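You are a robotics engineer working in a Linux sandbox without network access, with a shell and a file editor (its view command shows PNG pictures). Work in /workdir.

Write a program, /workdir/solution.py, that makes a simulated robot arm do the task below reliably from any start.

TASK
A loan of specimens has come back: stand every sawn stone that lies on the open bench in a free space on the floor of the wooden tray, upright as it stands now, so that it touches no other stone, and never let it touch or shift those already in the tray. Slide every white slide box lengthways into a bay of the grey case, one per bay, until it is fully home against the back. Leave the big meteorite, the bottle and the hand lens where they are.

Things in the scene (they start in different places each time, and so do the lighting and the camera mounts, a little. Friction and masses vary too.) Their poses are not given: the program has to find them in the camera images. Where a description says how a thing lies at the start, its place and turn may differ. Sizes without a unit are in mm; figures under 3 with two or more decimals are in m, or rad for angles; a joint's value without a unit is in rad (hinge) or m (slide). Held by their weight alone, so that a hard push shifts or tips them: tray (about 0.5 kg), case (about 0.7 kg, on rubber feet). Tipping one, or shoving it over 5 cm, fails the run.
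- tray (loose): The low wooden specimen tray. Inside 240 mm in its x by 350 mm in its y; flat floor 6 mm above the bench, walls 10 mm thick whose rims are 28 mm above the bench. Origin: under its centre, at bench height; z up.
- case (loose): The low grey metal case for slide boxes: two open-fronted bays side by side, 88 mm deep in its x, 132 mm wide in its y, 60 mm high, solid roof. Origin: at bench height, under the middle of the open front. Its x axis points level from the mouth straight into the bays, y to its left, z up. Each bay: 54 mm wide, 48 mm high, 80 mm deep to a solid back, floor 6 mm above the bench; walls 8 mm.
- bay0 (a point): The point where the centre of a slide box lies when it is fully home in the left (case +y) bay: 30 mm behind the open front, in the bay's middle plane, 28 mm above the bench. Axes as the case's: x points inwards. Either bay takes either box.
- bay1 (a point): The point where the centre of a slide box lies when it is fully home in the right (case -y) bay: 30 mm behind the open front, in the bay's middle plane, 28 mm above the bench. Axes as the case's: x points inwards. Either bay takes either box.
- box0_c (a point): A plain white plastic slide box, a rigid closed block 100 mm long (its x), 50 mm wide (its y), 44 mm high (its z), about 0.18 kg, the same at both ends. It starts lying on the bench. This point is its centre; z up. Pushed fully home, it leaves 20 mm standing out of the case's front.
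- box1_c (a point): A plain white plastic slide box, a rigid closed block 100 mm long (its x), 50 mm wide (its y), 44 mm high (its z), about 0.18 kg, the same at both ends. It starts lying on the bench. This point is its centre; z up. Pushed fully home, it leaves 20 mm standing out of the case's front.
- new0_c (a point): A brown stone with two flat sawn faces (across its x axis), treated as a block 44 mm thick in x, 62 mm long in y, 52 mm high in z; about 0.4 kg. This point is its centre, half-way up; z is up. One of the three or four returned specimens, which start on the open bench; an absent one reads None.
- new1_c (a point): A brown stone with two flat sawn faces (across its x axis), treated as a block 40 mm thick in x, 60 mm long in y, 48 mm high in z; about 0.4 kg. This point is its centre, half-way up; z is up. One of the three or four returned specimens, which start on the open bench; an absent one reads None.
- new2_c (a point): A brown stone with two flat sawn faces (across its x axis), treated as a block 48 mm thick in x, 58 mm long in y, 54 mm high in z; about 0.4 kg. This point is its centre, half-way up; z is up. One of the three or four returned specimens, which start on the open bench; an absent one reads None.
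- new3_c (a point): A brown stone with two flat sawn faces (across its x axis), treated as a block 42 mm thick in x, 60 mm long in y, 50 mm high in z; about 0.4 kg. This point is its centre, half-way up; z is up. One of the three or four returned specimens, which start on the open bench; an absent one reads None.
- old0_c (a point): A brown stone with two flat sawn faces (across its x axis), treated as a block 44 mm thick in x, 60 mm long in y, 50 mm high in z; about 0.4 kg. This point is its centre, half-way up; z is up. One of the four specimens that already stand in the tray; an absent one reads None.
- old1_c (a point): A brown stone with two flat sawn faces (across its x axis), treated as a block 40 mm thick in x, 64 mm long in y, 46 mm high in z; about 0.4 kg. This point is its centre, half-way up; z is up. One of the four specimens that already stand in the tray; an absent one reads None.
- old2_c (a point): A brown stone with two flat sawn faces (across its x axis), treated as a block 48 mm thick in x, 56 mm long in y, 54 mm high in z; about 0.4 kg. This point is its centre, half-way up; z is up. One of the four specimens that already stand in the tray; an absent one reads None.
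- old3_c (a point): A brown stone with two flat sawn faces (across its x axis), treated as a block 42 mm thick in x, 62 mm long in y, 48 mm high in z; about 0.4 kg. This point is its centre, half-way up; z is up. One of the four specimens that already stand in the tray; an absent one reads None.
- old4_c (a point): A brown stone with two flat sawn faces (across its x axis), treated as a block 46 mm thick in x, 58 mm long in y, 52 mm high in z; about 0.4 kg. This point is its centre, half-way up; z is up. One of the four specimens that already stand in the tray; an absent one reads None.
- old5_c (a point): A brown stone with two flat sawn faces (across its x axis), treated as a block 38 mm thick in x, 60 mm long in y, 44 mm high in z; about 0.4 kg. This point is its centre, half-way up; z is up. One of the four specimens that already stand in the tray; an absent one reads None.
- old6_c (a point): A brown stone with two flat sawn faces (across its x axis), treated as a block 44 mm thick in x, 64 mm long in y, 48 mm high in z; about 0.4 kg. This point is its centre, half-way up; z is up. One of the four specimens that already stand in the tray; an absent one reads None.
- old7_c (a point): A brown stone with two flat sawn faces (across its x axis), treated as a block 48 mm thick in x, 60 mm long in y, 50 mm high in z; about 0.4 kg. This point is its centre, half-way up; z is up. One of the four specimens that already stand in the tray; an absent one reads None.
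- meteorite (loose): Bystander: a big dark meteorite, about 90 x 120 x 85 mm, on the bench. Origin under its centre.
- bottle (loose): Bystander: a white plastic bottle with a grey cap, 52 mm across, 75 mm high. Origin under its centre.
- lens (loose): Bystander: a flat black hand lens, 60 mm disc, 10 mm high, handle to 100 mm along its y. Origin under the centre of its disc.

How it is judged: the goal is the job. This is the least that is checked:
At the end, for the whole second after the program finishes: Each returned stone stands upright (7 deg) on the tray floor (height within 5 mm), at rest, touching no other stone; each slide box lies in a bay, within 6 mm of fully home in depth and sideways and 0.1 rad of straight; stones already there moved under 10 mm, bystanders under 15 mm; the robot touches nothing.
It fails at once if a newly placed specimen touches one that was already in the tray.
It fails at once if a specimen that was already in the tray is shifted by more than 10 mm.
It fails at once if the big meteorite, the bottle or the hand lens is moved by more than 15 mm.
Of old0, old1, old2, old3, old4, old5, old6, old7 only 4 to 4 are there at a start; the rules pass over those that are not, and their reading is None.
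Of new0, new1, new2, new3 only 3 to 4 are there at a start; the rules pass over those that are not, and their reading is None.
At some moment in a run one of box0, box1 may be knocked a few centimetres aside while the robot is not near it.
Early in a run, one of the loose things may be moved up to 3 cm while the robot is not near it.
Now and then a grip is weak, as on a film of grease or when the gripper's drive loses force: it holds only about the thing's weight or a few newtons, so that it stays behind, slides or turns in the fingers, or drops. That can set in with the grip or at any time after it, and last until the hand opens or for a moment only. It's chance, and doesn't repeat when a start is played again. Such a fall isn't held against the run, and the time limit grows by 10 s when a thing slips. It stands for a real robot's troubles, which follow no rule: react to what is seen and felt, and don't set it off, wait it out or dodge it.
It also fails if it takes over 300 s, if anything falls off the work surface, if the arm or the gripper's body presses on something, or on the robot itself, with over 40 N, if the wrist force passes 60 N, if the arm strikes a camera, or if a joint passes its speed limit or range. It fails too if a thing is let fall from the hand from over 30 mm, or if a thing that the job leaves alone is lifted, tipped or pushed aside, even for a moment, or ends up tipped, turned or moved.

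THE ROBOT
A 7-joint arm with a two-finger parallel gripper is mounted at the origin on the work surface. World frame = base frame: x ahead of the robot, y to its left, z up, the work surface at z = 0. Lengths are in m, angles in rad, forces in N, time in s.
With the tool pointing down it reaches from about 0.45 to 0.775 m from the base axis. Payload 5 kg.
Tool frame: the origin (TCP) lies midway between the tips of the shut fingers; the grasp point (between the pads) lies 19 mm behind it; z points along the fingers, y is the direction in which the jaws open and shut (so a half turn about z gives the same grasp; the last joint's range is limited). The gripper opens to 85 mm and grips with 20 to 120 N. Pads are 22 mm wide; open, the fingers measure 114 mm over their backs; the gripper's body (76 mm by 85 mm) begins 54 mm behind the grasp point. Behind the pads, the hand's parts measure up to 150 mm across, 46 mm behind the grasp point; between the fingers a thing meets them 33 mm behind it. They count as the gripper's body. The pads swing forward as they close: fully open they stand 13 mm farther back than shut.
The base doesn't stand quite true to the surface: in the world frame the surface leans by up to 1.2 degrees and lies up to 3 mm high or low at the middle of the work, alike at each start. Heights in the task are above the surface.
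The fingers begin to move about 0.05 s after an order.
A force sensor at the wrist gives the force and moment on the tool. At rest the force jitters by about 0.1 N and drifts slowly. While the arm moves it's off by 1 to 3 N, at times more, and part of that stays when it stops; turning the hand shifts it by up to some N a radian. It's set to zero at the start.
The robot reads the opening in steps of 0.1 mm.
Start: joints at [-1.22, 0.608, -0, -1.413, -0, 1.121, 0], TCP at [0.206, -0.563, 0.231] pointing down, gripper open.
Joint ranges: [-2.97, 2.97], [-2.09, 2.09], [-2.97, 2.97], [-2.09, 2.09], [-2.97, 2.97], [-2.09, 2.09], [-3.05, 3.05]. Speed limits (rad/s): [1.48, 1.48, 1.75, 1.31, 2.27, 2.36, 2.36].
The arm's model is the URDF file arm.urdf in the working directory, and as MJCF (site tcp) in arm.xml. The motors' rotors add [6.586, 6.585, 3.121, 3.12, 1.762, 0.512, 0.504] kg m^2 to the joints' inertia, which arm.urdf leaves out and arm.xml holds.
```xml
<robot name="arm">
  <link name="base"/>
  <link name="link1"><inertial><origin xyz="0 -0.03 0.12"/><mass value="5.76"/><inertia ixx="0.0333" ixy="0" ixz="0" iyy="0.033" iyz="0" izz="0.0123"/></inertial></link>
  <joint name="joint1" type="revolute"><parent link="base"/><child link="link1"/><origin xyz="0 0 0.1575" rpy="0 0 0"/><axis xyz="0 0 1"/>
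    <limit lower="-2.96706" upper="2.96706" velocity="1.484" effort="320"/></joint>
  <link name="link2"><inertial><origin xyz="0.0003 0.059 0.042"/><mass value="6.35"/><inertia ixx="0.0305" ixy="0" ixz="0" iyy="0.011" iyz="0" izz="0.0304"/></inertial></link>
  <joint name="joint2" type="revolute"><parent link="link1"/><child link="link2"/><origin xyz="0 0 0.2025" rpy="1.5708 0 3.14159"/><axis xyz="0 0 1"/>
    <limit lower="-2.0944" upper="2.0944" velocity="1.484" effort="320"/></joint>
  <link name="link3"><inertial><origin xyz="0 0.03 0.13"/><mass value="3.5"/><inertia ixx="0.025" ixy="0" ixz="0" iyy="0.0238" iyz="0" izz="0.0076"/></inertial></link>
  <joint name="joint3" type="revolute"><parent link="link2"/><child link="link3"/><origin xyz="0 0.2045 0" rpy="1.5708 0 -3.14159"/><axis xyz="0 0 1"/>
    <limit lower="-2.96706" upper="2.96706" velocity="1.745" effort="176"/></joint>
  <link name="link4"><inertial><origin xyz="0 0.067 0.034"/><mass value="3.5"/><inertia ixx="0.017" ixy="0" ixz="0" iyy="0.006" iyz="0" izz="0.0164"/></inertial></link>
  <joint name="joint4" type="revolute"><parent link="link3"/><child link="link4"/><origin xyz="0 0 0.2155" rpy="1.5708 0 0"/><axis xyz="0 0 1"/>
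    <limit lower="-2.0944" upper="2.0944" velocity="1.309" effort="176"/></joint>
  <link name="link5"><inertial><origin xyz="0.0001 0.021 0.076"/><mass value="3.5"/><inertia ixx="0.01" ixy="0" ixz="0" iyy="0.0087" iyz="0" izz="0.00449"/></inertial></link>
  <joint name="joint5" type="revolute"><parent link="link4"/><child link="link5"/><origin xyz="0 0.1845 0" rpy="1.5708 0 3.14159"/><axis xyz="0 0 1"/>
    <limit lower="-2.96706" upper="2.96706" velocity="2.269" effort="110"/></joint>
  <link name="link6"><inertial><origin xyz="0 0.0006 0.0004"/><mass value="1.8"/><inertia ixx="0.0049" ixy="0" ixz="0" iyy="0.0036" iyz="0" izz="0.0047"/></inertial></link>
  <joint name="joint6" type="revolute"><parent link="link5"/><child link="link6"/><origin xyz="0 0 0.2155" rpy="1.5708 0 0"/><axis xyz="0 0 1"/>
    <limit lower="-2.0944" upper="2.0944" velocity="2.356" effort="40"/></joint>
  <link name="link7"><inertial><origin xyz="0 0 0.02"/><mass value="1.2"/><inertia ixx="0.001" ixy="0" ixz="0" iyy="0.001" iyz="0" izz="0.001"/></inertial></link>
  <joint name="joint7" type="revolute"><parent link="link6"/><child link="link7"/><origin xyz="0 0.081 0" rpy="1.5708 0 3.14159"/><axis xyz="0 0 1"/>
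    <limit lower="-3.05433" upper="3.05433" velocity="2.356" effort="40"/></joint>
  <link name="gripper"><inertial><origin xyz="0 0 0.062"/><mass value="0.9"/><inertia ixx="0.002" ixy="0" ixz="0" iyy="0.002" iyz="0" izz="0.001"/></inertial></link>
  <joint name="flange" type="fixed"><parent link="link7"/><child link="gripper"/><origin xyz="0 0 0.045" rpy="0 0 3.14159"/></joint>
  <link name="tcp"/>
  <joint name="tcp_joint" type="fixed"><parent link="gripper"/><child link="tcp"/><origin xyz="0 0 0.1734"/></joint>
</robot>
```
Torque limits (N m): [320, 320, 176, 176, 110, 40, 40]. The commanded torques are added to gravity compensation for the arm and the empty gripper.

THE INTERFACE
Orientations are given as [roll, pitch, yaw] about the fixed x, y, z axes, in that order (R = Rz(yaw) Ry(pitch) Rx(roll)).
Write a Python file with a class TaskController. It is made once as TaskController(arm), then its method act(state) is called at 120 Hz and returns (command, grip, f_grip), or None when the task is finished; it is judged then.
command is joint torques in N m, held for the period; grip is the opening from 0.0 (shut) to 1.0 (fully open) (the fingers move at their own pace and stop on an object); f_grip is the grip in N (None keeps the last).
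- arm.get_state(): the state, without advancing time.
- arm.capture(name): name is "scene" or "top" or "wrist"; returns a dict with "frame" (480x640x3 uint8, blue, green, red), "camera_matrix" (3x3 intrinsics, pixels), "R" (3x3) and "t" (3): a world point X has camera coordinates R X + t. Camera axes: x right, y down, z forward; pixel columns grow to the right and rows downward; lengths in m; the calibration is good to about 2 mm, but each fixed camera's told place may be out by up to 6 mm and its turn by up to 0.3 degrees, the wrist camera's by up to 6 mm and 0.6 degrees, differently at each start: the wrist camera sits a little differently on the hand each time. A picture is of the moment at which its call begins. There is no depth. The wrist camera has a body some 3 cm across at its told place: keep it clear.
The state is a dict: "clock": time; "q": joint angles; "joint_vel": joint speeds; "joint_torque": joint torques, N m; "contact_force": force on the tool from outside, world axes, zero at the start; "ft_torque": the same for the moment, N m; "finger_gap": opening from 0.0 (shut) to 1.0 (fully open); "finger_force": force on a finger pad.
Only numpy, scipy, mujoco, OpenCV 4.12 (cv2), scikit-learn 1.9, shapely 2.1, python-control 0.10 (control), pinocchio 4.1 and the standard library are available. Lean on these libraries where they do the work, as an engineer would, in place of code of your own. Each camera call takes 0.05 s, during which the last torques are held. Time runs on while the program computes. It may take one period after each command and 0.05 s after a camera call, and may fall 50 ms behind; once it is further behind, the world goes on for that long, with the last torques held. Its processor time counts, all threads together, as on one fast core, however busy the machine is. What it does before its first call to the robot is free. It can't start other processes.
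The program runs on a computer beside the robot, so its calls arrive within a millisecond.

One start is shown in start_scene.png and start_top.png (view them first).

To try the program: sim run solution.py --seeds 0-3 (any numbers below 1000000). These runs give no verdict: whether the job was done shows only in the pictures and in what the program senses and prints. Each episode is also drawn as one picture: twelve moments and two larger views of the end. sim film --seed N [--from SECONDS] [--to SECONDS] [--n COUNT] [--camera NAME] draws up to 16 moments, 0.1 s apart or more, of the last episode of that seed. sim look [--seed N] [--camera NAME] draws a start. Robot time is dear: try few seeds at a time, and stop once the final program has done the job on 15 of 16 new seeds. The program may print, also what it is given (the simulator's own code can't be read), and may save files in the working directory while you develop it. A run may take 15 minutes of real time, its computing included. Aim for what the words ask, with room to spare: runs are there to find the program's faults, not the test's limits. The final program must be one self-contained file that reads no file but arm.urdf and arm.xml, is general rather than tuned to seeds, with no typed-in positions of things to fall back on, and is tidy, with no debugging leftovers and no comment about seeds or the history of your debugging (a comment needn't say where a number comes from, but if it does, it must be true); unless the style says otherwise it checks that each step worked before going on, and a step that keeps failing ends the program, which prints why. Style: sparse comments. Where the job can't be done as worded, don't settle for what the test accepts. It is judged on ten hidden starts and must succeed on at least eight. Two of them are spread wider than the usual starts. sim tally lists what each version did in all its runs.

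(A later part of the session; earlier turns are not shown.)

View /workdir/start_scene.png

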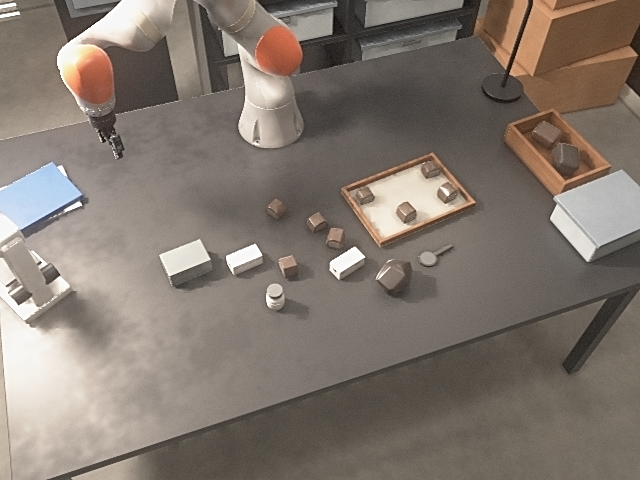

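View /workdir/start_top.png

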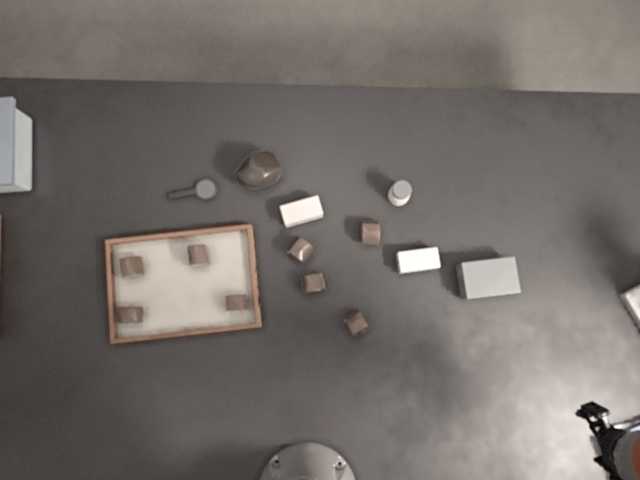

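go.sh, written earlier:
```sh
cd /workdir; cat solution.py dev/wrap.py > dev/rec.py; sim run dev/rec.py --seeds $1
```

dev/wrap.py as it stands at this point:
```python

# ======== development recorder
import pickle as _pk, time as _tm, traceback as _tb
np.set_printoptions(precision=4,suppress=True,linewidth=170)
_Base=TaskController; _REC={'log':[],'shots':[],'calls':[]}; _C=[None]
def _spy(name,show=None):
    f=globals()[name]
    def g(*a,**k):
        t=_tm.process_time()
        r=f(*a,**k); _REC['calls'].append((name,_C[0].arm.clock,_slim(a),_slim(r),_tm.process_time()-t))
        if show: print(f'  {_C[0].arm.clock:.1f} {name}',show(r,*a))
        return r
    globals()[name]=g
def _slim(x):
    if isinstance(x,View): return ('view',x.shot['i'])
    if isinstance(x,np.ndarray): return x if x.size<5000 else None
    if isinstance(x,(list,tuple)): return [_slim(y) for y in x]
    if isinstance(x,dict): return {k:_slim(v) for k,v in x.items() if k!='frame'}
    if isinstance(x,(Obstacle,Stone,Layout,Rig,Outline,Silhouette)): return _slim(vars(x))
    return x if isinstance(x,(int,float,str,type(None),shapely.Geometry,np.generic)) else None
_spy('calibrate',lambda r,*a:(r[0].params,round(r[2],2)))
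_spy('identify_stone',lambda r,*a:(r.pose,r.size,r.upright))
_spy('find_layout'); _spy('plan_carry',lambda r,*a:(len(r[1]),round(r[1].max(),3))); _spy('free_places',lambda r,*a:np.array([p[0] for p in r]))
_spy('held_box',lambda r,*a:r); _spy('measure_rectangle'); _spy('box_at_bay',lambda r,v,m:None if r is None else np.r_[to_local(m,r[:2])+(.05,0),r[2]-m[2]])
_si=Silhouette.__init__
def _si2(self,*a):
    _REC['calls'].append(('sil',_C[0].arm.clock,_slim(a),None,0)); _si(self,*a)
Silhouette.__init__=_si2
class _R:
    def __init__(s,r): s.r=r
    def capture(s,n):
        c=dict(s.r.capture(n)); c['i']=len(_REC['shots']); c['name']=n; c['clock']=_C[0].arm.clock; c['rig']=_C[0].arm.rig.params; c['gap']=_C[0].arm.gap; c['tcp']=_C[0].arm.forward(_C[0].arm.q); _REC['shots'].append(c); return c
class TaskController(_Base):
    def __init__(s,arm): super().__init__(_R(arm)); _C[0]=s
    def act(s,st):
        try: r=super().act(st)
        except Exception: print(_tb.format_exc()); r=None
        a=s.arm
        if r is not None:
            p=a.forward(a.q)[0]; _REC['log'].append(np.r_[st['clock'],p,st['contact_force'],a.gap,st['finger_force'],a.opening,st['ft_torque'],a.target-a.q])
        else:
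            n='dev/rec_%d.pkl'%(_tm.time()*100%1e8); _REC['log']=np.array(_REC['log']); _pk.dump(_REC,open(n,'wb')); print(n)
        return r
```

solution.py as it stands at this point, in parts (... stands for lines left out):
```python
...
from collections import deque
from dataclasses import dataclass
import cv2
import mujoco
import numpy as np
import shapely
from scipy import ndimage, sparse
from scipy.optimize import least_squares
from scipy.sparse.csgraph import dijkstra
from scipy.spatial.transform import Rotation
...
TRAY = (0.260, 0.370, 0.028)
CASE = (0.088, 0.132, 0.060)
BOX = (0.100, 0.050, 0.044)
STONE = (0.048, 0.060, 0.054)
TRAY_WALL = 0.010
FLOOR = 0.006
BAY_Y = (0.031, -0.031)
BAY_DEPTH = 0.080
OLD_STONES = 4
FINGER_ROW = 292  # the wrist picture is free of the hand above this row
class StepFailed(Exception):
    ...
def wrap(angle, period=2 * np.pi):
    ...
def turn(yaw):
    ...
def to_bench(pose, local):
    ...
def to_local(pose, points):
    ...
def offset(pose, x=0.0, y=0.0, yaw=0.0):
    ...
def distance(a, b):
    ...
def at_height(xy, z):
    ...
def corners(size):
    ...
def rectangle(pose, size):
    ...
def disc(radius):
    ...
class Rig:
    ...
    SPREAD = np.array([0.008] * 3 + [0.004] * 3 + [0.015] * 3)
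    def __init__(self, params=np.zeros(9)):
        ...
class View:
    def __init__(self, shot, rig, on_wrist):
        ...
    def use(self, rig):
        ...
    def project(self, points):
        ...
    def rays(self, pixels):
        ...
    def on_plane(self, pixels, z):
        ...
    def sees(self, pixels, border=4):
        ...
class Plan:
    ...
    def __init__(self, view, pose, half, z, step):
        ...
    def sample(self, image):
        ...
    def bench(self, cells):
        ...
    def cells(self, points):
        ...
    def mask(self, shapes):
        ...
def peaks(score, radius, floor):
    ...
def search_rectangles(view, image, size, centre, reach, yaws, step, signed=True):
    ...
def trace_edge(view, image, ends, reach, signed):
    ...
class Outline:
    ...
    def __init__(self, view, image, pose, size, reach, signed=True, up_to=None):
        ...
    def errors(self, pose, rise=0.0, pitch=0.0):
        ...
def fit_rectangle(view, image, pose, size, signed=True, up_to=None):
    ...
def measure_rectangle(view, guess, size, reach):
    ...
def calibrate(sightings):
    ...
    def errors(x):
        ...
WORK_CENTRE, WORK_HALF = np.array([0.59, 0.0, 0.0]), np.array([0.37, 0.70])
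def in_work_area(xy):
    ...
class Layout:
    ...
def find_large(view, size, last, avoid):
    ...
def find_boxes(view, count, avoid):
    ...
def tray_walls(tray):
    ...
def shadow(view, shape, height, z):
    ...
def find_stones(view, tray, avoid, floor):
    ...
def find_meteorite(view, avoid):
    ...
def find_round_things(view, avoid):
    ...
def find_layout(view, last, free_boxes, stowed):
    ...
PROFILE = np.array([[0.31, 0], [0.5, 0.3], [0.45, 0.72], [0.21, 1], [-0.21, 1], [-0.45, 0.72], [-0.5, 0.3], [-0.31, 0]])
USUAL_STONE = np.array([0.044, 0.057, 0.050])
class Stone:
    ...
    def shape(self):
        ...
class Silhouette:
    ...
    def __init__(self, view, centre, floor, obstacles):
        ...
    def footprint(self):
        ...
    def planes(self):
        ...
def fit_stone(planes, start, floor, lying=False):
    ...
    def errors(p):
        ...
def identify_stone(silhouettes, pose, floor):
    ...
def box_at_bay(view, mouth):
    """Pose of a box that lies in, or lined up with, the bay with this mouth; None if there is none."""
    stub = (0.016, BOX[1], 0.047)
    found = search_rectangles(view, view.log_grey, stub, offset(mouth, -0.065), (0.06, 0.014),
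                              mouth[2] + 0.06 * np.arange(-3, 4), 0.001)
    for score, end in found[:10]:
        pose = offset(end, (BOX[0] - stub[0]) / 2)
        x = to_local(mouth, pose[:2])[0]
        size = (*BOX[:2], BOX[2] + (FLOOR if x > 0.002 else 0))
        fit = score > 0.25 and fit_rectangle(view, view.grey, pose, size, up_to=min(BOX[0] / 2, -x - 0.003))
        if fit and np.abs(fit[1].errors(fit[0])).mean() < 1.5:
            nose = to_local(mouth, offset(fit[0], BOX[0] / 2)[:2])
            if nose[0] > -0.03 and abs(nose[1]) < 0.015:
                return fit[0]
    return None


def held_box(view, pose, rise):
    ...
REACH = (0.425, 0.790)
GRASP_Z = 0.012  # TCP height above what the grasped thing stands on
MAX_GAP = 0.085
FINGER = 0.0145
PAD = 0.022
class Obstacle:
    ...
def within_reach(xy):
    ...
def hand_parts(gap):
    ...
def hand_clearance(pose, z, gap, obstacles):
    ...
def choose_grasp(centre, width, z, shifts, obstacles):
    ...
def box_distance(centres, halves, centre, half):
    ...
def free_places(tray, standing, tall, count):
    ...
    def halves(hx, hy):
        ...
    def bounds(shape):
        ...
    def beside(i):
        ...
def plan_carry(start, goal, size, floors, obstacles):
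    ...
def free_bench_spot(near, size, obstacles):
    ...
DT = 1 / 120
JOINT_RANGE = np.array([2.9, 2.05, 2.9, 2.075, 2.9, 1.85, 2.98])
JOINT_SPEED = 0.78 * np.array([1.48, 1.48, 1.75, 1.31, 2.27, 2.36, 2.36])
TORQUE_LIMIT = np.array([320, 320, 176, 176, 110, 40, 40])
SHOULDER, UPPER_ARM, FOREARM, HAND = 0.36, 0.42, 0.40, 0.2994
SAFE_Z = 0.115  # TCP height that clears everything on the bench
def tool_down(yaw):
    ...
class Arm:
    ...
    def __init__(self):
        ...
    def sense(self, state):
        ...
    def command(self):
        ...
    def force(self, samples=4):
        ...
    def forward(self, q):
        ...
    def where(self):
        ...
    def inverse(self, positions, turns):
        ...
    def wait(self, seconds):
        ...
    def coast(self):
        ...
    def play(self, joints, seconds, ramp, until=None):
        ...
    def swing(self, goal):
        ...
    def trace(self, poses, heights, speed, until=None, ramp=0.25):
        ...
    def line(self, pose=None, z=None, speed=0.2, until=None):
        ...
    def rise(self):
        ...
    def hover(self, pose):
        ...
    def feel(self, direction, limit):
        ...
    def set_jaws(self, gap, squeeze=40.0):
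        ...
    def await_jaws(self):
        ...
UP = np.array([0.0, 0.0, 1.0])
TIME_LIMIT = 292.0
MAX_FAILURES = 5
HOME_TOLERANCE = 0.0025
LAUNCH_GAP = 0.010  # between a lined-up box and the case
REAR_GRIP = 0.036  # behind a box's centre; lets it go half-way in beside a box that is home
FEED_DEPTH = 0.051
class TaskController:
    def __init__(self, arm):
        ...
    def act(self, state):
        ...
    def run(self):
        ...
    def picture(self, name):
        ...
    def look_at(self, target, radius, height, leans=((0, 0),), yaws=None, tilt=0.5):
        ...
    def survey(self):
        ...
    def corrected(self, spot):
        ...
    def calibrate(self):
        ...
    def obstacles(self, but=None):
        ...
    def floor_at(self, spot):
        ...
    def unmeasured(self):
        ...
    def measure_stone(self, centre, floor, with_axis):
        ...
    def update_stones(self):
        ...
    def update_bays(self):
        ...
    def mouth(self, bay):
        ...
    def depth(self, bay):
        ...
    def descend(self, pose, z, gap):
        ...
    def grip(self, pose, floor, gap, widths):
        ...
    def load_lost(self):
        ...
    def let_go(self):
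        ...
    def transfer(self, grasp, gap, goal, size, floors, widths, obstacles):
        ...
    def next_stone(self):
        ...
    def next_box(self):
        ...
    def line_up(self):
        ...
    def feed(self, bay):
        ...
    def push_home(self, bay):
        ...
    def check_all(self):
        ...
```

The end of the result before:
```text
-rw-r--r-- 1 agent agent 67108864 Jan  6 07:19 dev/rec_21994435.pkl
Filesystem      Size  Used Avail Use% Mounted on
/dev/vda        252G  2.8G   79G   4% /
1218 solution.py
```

```bash
cd /workdir; rm dev/rec_*.pkl; python - <<'E'
s=open('dev/wrap.py').read()
s=s.replace("n='dev/rec_%d.pkl'%(_tm.time()*100%1e8); _REC['log']=np.array(_REC['log']); _pk.dump(_REC,open(n,'wb')); print(n)",
"""n='dev/r%d'%(_tm.time()*100%1e7); _REC['log']=np.array(_REC['log'])
            fr=[c.pop('frame') for c in _REC['shots']]
            for k in range(0,len(fr),60): np.save(n+'_%d.npy'%(k//60),np.array(fr[k:k+60]))
            _pk.dump(_REC,open(n+'.pkl','wb')); print(n)""")
open('dev/wrap.py','w').write(s)
s=open('dev/p2.py').read()
s=s.replace("if nose[0] > -0.03 and abs(nose[1]) < 0.015:","if -0.03 < nose[0] < BAY_DEPTH + 0.004 and abs(nose[1]) < (0.015 if nose[0] < 0.003 else 0.005):")
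open('dev/p2.py','w').write(s)
E
cat dev/p[1-4].py > solution.py; time bash dev/go.sh 1-3
```

```text
seed 1: ran (295.2 s, 1.48 s of it while the program computed)
  peaks (forces smoothed over 0.04 s; joint_speed as a share of its limit): {'wrist_N': 14.56, 'joint_speed': 0.78}
  printed:
      12.8 calibrate (array([-0.0038, -0.0025, -0.0072, -0.0034,  0.0019, -0.0013, -0.019 , -0.0019, -0.0012]), 0.32)
      24.2 identify_stone (array([0.621 , 0.0219, 0.0104]), array([0.0477, 0.0549, 0.0534]), True)
      24.3 free_places [0.016  0.0196 0.022 ]
      24.4 plan_carry (134, np.float64(0.042))
      42.6 identify_stone (array([ 0.4823, -0.1195,  1.9369]), array([0.0432, 0.0636, 0.0496]), True)
      42.8 free_places [0.016  0.0196]
      42.8 plan_carry (215, np.float64(0.074))
      63.5 identify_stone (array([ 0.6174, -0.105 ,  0.5868]), array([0.0416, 0.0599, 0.0495]), True)
      63.7 free_places [0.0131]
      63.7 plan_carry (80, np.float64(0.074))
      81.0 box_at_bay None
      81.0 box_at_bay None
      83.7 plan_carry (13, np.float64(0.016))
      93.6 box_at_bay [-0.0096 -0.0001 -0.0006]
      93.6 box_at_bay None
      96.5 held_box [ 0.5091 -0.2606  0.1063 -0.0017 -0.0036]
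      97.2 held_box [ 0.5099 -0.2606  0.1062  0.0027  0.0587]
    97 s: the box sagged in the fingers
      101.1 box_at_bay [-0.011  -0.0002 -0.0028]
      101.1 box_at_bay None
      104.0 held_box [ 0.5077 -0.2608  0.1057 -0.0016 -0.0003]
      104.7 held_box [ 0.5077 -0.2608  0.1061  0.0059  0.0012]
      111.5 box_at_bay [0.0472 0.0002 0.0072]
      111.5 box_at_bay None
      117.6 box_at_bay [ 0.052   0.0004 -0.0009]
      117.6 box_at_bay None
      125.3 box_at_bay [ 0.0759 -0.0005  0.001 ]
      125.3 box_at_bay None
      132.2 box_at_bay [ 0.0759 -0.0005 -0.0001]
      132.2 box_at_bay None
      139.0 box_at_bay [ 0.0759 -0.0005 -0.0002]
      139.0 box_at_bay None
      145.8 box_at_bay [ 0.0759 -0.0005  0.    ]
      145.8 box_at_bay None
      152.7 box_at_bay [ 0.0759 -0.0005 -0.0004]
      152.7 box_at_bay None
      159.5 box_at_bay [ 0.0759 -0.0005 -0.0003]
      159.5 box_at_bay None
      166.3 box_at_bay [ 0.0759 -0.0005 -0.0006]
      166.3 box_at_bay None
      173.2 box_at_bay [ 0.0759 -0.0005  0.0007]
      173.2 box_at_bay None
      180.0 box_at_bay [ 0.0759 -0.0005  0.0005]
      180.0 box_at_bay None
      186.8 box_at_bay [ 0.0759 -0.0005  0.0004]
      186.8 box_at_bay None
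      193.7 box_at_bay [ 0.0759 -0.0005 -0.0002]
      193.7 box_at_bay None
      200.5 box_at_bay [ 0.0759 -0.0005  0.0006]
      200.5 box_at_bay None
      207.3 box_at_bay [ 0.0759 -0.0006 -0.0012]
      207.3 box_at_bay None
      214.1 box_at_bay [ 0.0759 -0.0005  0.0003]
      214.1 box_at_bay None
      221.0 box_at_bay [ 0.0759 -0.0005  0.0002]
      221.0 box_at_bay None
      227.8 box_at_bay [ 0.0759 -0.0005  0.0005]
      227.8 box_at_bay None
      234.6 box_at_bay [ 0.0759 -0.0005  0.0003]
      234.6 box_at_bay None
      241.5 box_at_bay [ 0.0759 -0.0005  0.0006]
      241.5 box_at_bay None
      248.3 box_at_bay [ 0.0759 -0.0005  0.0003]
      248.3 box_at_bay None
      255.1 box_at_bay [ 0.0759 -0.0005  0.0005]
      255.1 box_at_bay None
      261.9 box_at_bay [ 0.0759 -0.0005 -0.0004]
      261.9 box_at_bay None
      268.8 box_at_bay [ 0.0759 -0.0005 -0.0002]
      268.8 box_at_bay None
      275.6 box_at_bay [ 0.0759 -0.0005  0.001 ]
      275.6 box_at_bay None
      282.5 box_at_bay [ 0.0759 -0.0005  0.0002]
      282.5 box_at_bay None
      289.3 box_at_bay [ 0.0759 -0.0005  0.001 ]
      289.3 box_at_bay None
    Giving up in next_box: out of time.
    dev/r2030885
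seed 2: ran (43.84 s, 0.73 s of it while the program computed)
  peaks (forces smoothed over 0.04 s; joint_speed as a share of its limit): {'wrist_N': 21.26, 'joint_speed': 0.78}
  printed:
      13.1 calibrate (array([-0.0011,  0.0038, -0.0018,  0.001 ,  0.004 , -0.0002, -0.0209,  0.0006, -0.0006]), 0.49)
      26.6 identify_stone (array([0.5853, 0.0203, 1.473 ]), array([0.0449, 0.0593, 0.0445]), True)
      26.8 free_places [0.014  0.028  0.0275 0.014 ]
      26.9 plan_carry (156, np.float64(0.042))
    36 s: the load met something
    40 s: the top camera does not see the tray
    41 s: the top camera does not see the tray
    42 s: the top camera does not see the tray
    42 s: the top camera does not see the tray
    Giving up in next_stone: it keeps failing.
    dev/r2002878
seed 3: ran (146.42 s, 1.73 s of it while the program computed)
  peaks (forces smoothed over 0.04 s; joint_speed as a share of its limit): {'wrist_N': 18.35, 'joint_speed': 0.78}
  printed:
      12.8 calibrate (array([-0.0048, -0.0037, -0.0085,  0.0012, -0.0008, -0.0035, -0.0175, -0.0017, -0.0019]), 0.6)
      24.3 identify_stone (array([0.6181, 0.0123, 0.7677]), array([0.0457, 0.0608, 0.0482]), True)
      24.4 free_places [0.0278 0.03   0.03  ]
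      24.6 plan_carry (140, np.float64(0.074))
      43.9 identify_stone (array([ 0.4883, -0.0517,  0.3678]), array([0.0497, 0.0582, 0.053 ]), True)
      44.0 free_places [0.03 0.03]
      44.1 plan_carry (88, np.float64(0.058))
      61.0 identify_stone (array([ 0.5482, -0.2838,  1.8278]), array([0.0446, 0.0599, 0.0543]), True)
      61.1 free_places [0.028]
      61.1 plan_carry (109, np.float64(0.058))
      78.0 box_at_bay None
      78.0 box_at_bay None
      80.9 plan_carry (97, np.float64(0.016))
      92.6 box_at_bay [-0.0102 -0.0003 -0.0006]
      92.6 box_at_bay None
      95.5 held_box [ 0.3994 -0.4285 -0.1084  0.0002 -0.0006]
      96.2 held_box [ 0.3993 -0.4285 -0.1086  0.0079  0.0015]
      102.9 box_at_bay [ 0.0479 -0.0001  0.0084]
      102.9 box_at_bay None
      110.8 box_at_bay [ 0.0798 -0.0008  0.0048]
      110.8 box_at_bay None
      113.8 plan_carry (121, np.float64(0.016))
      125.8 box_at_bay [ 0.0796 -0.0009  0.0079]
      125.8 box_at_bay [-0.0104 -0.0006 -0.008 ]
      128.7 held_box [ 0.393  -0.49   -0.1167  0.0007  0.0017]
      129.3 held_box [ 0.3929 -0.4899 -0.1163  0.0083  0.0028]
      136.0 box_at_bay [ 0.0799 -0.0009  0.002 ]
      136.0 box_at_bay [ 0.0477 -0.0006  0.0026]
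      143.9 box_at_bay [ 0.0799 -0.0009  0.0008]
      143.9 box_at_bay [0.0799 0.0003 0.0048]
    Done after 145 s.
    dev/r2016018
seed 1 drawn, picture: /workdir/pics/film_7_1.png
seed 2 drawn, picture: /workdir/pics/film_7_2.png
seed 3 drawn, picture: /workdir/pics/film_7_3.png
3 run

real	5m46.012s
user	0m0.026s
sys	0m0.020s
```

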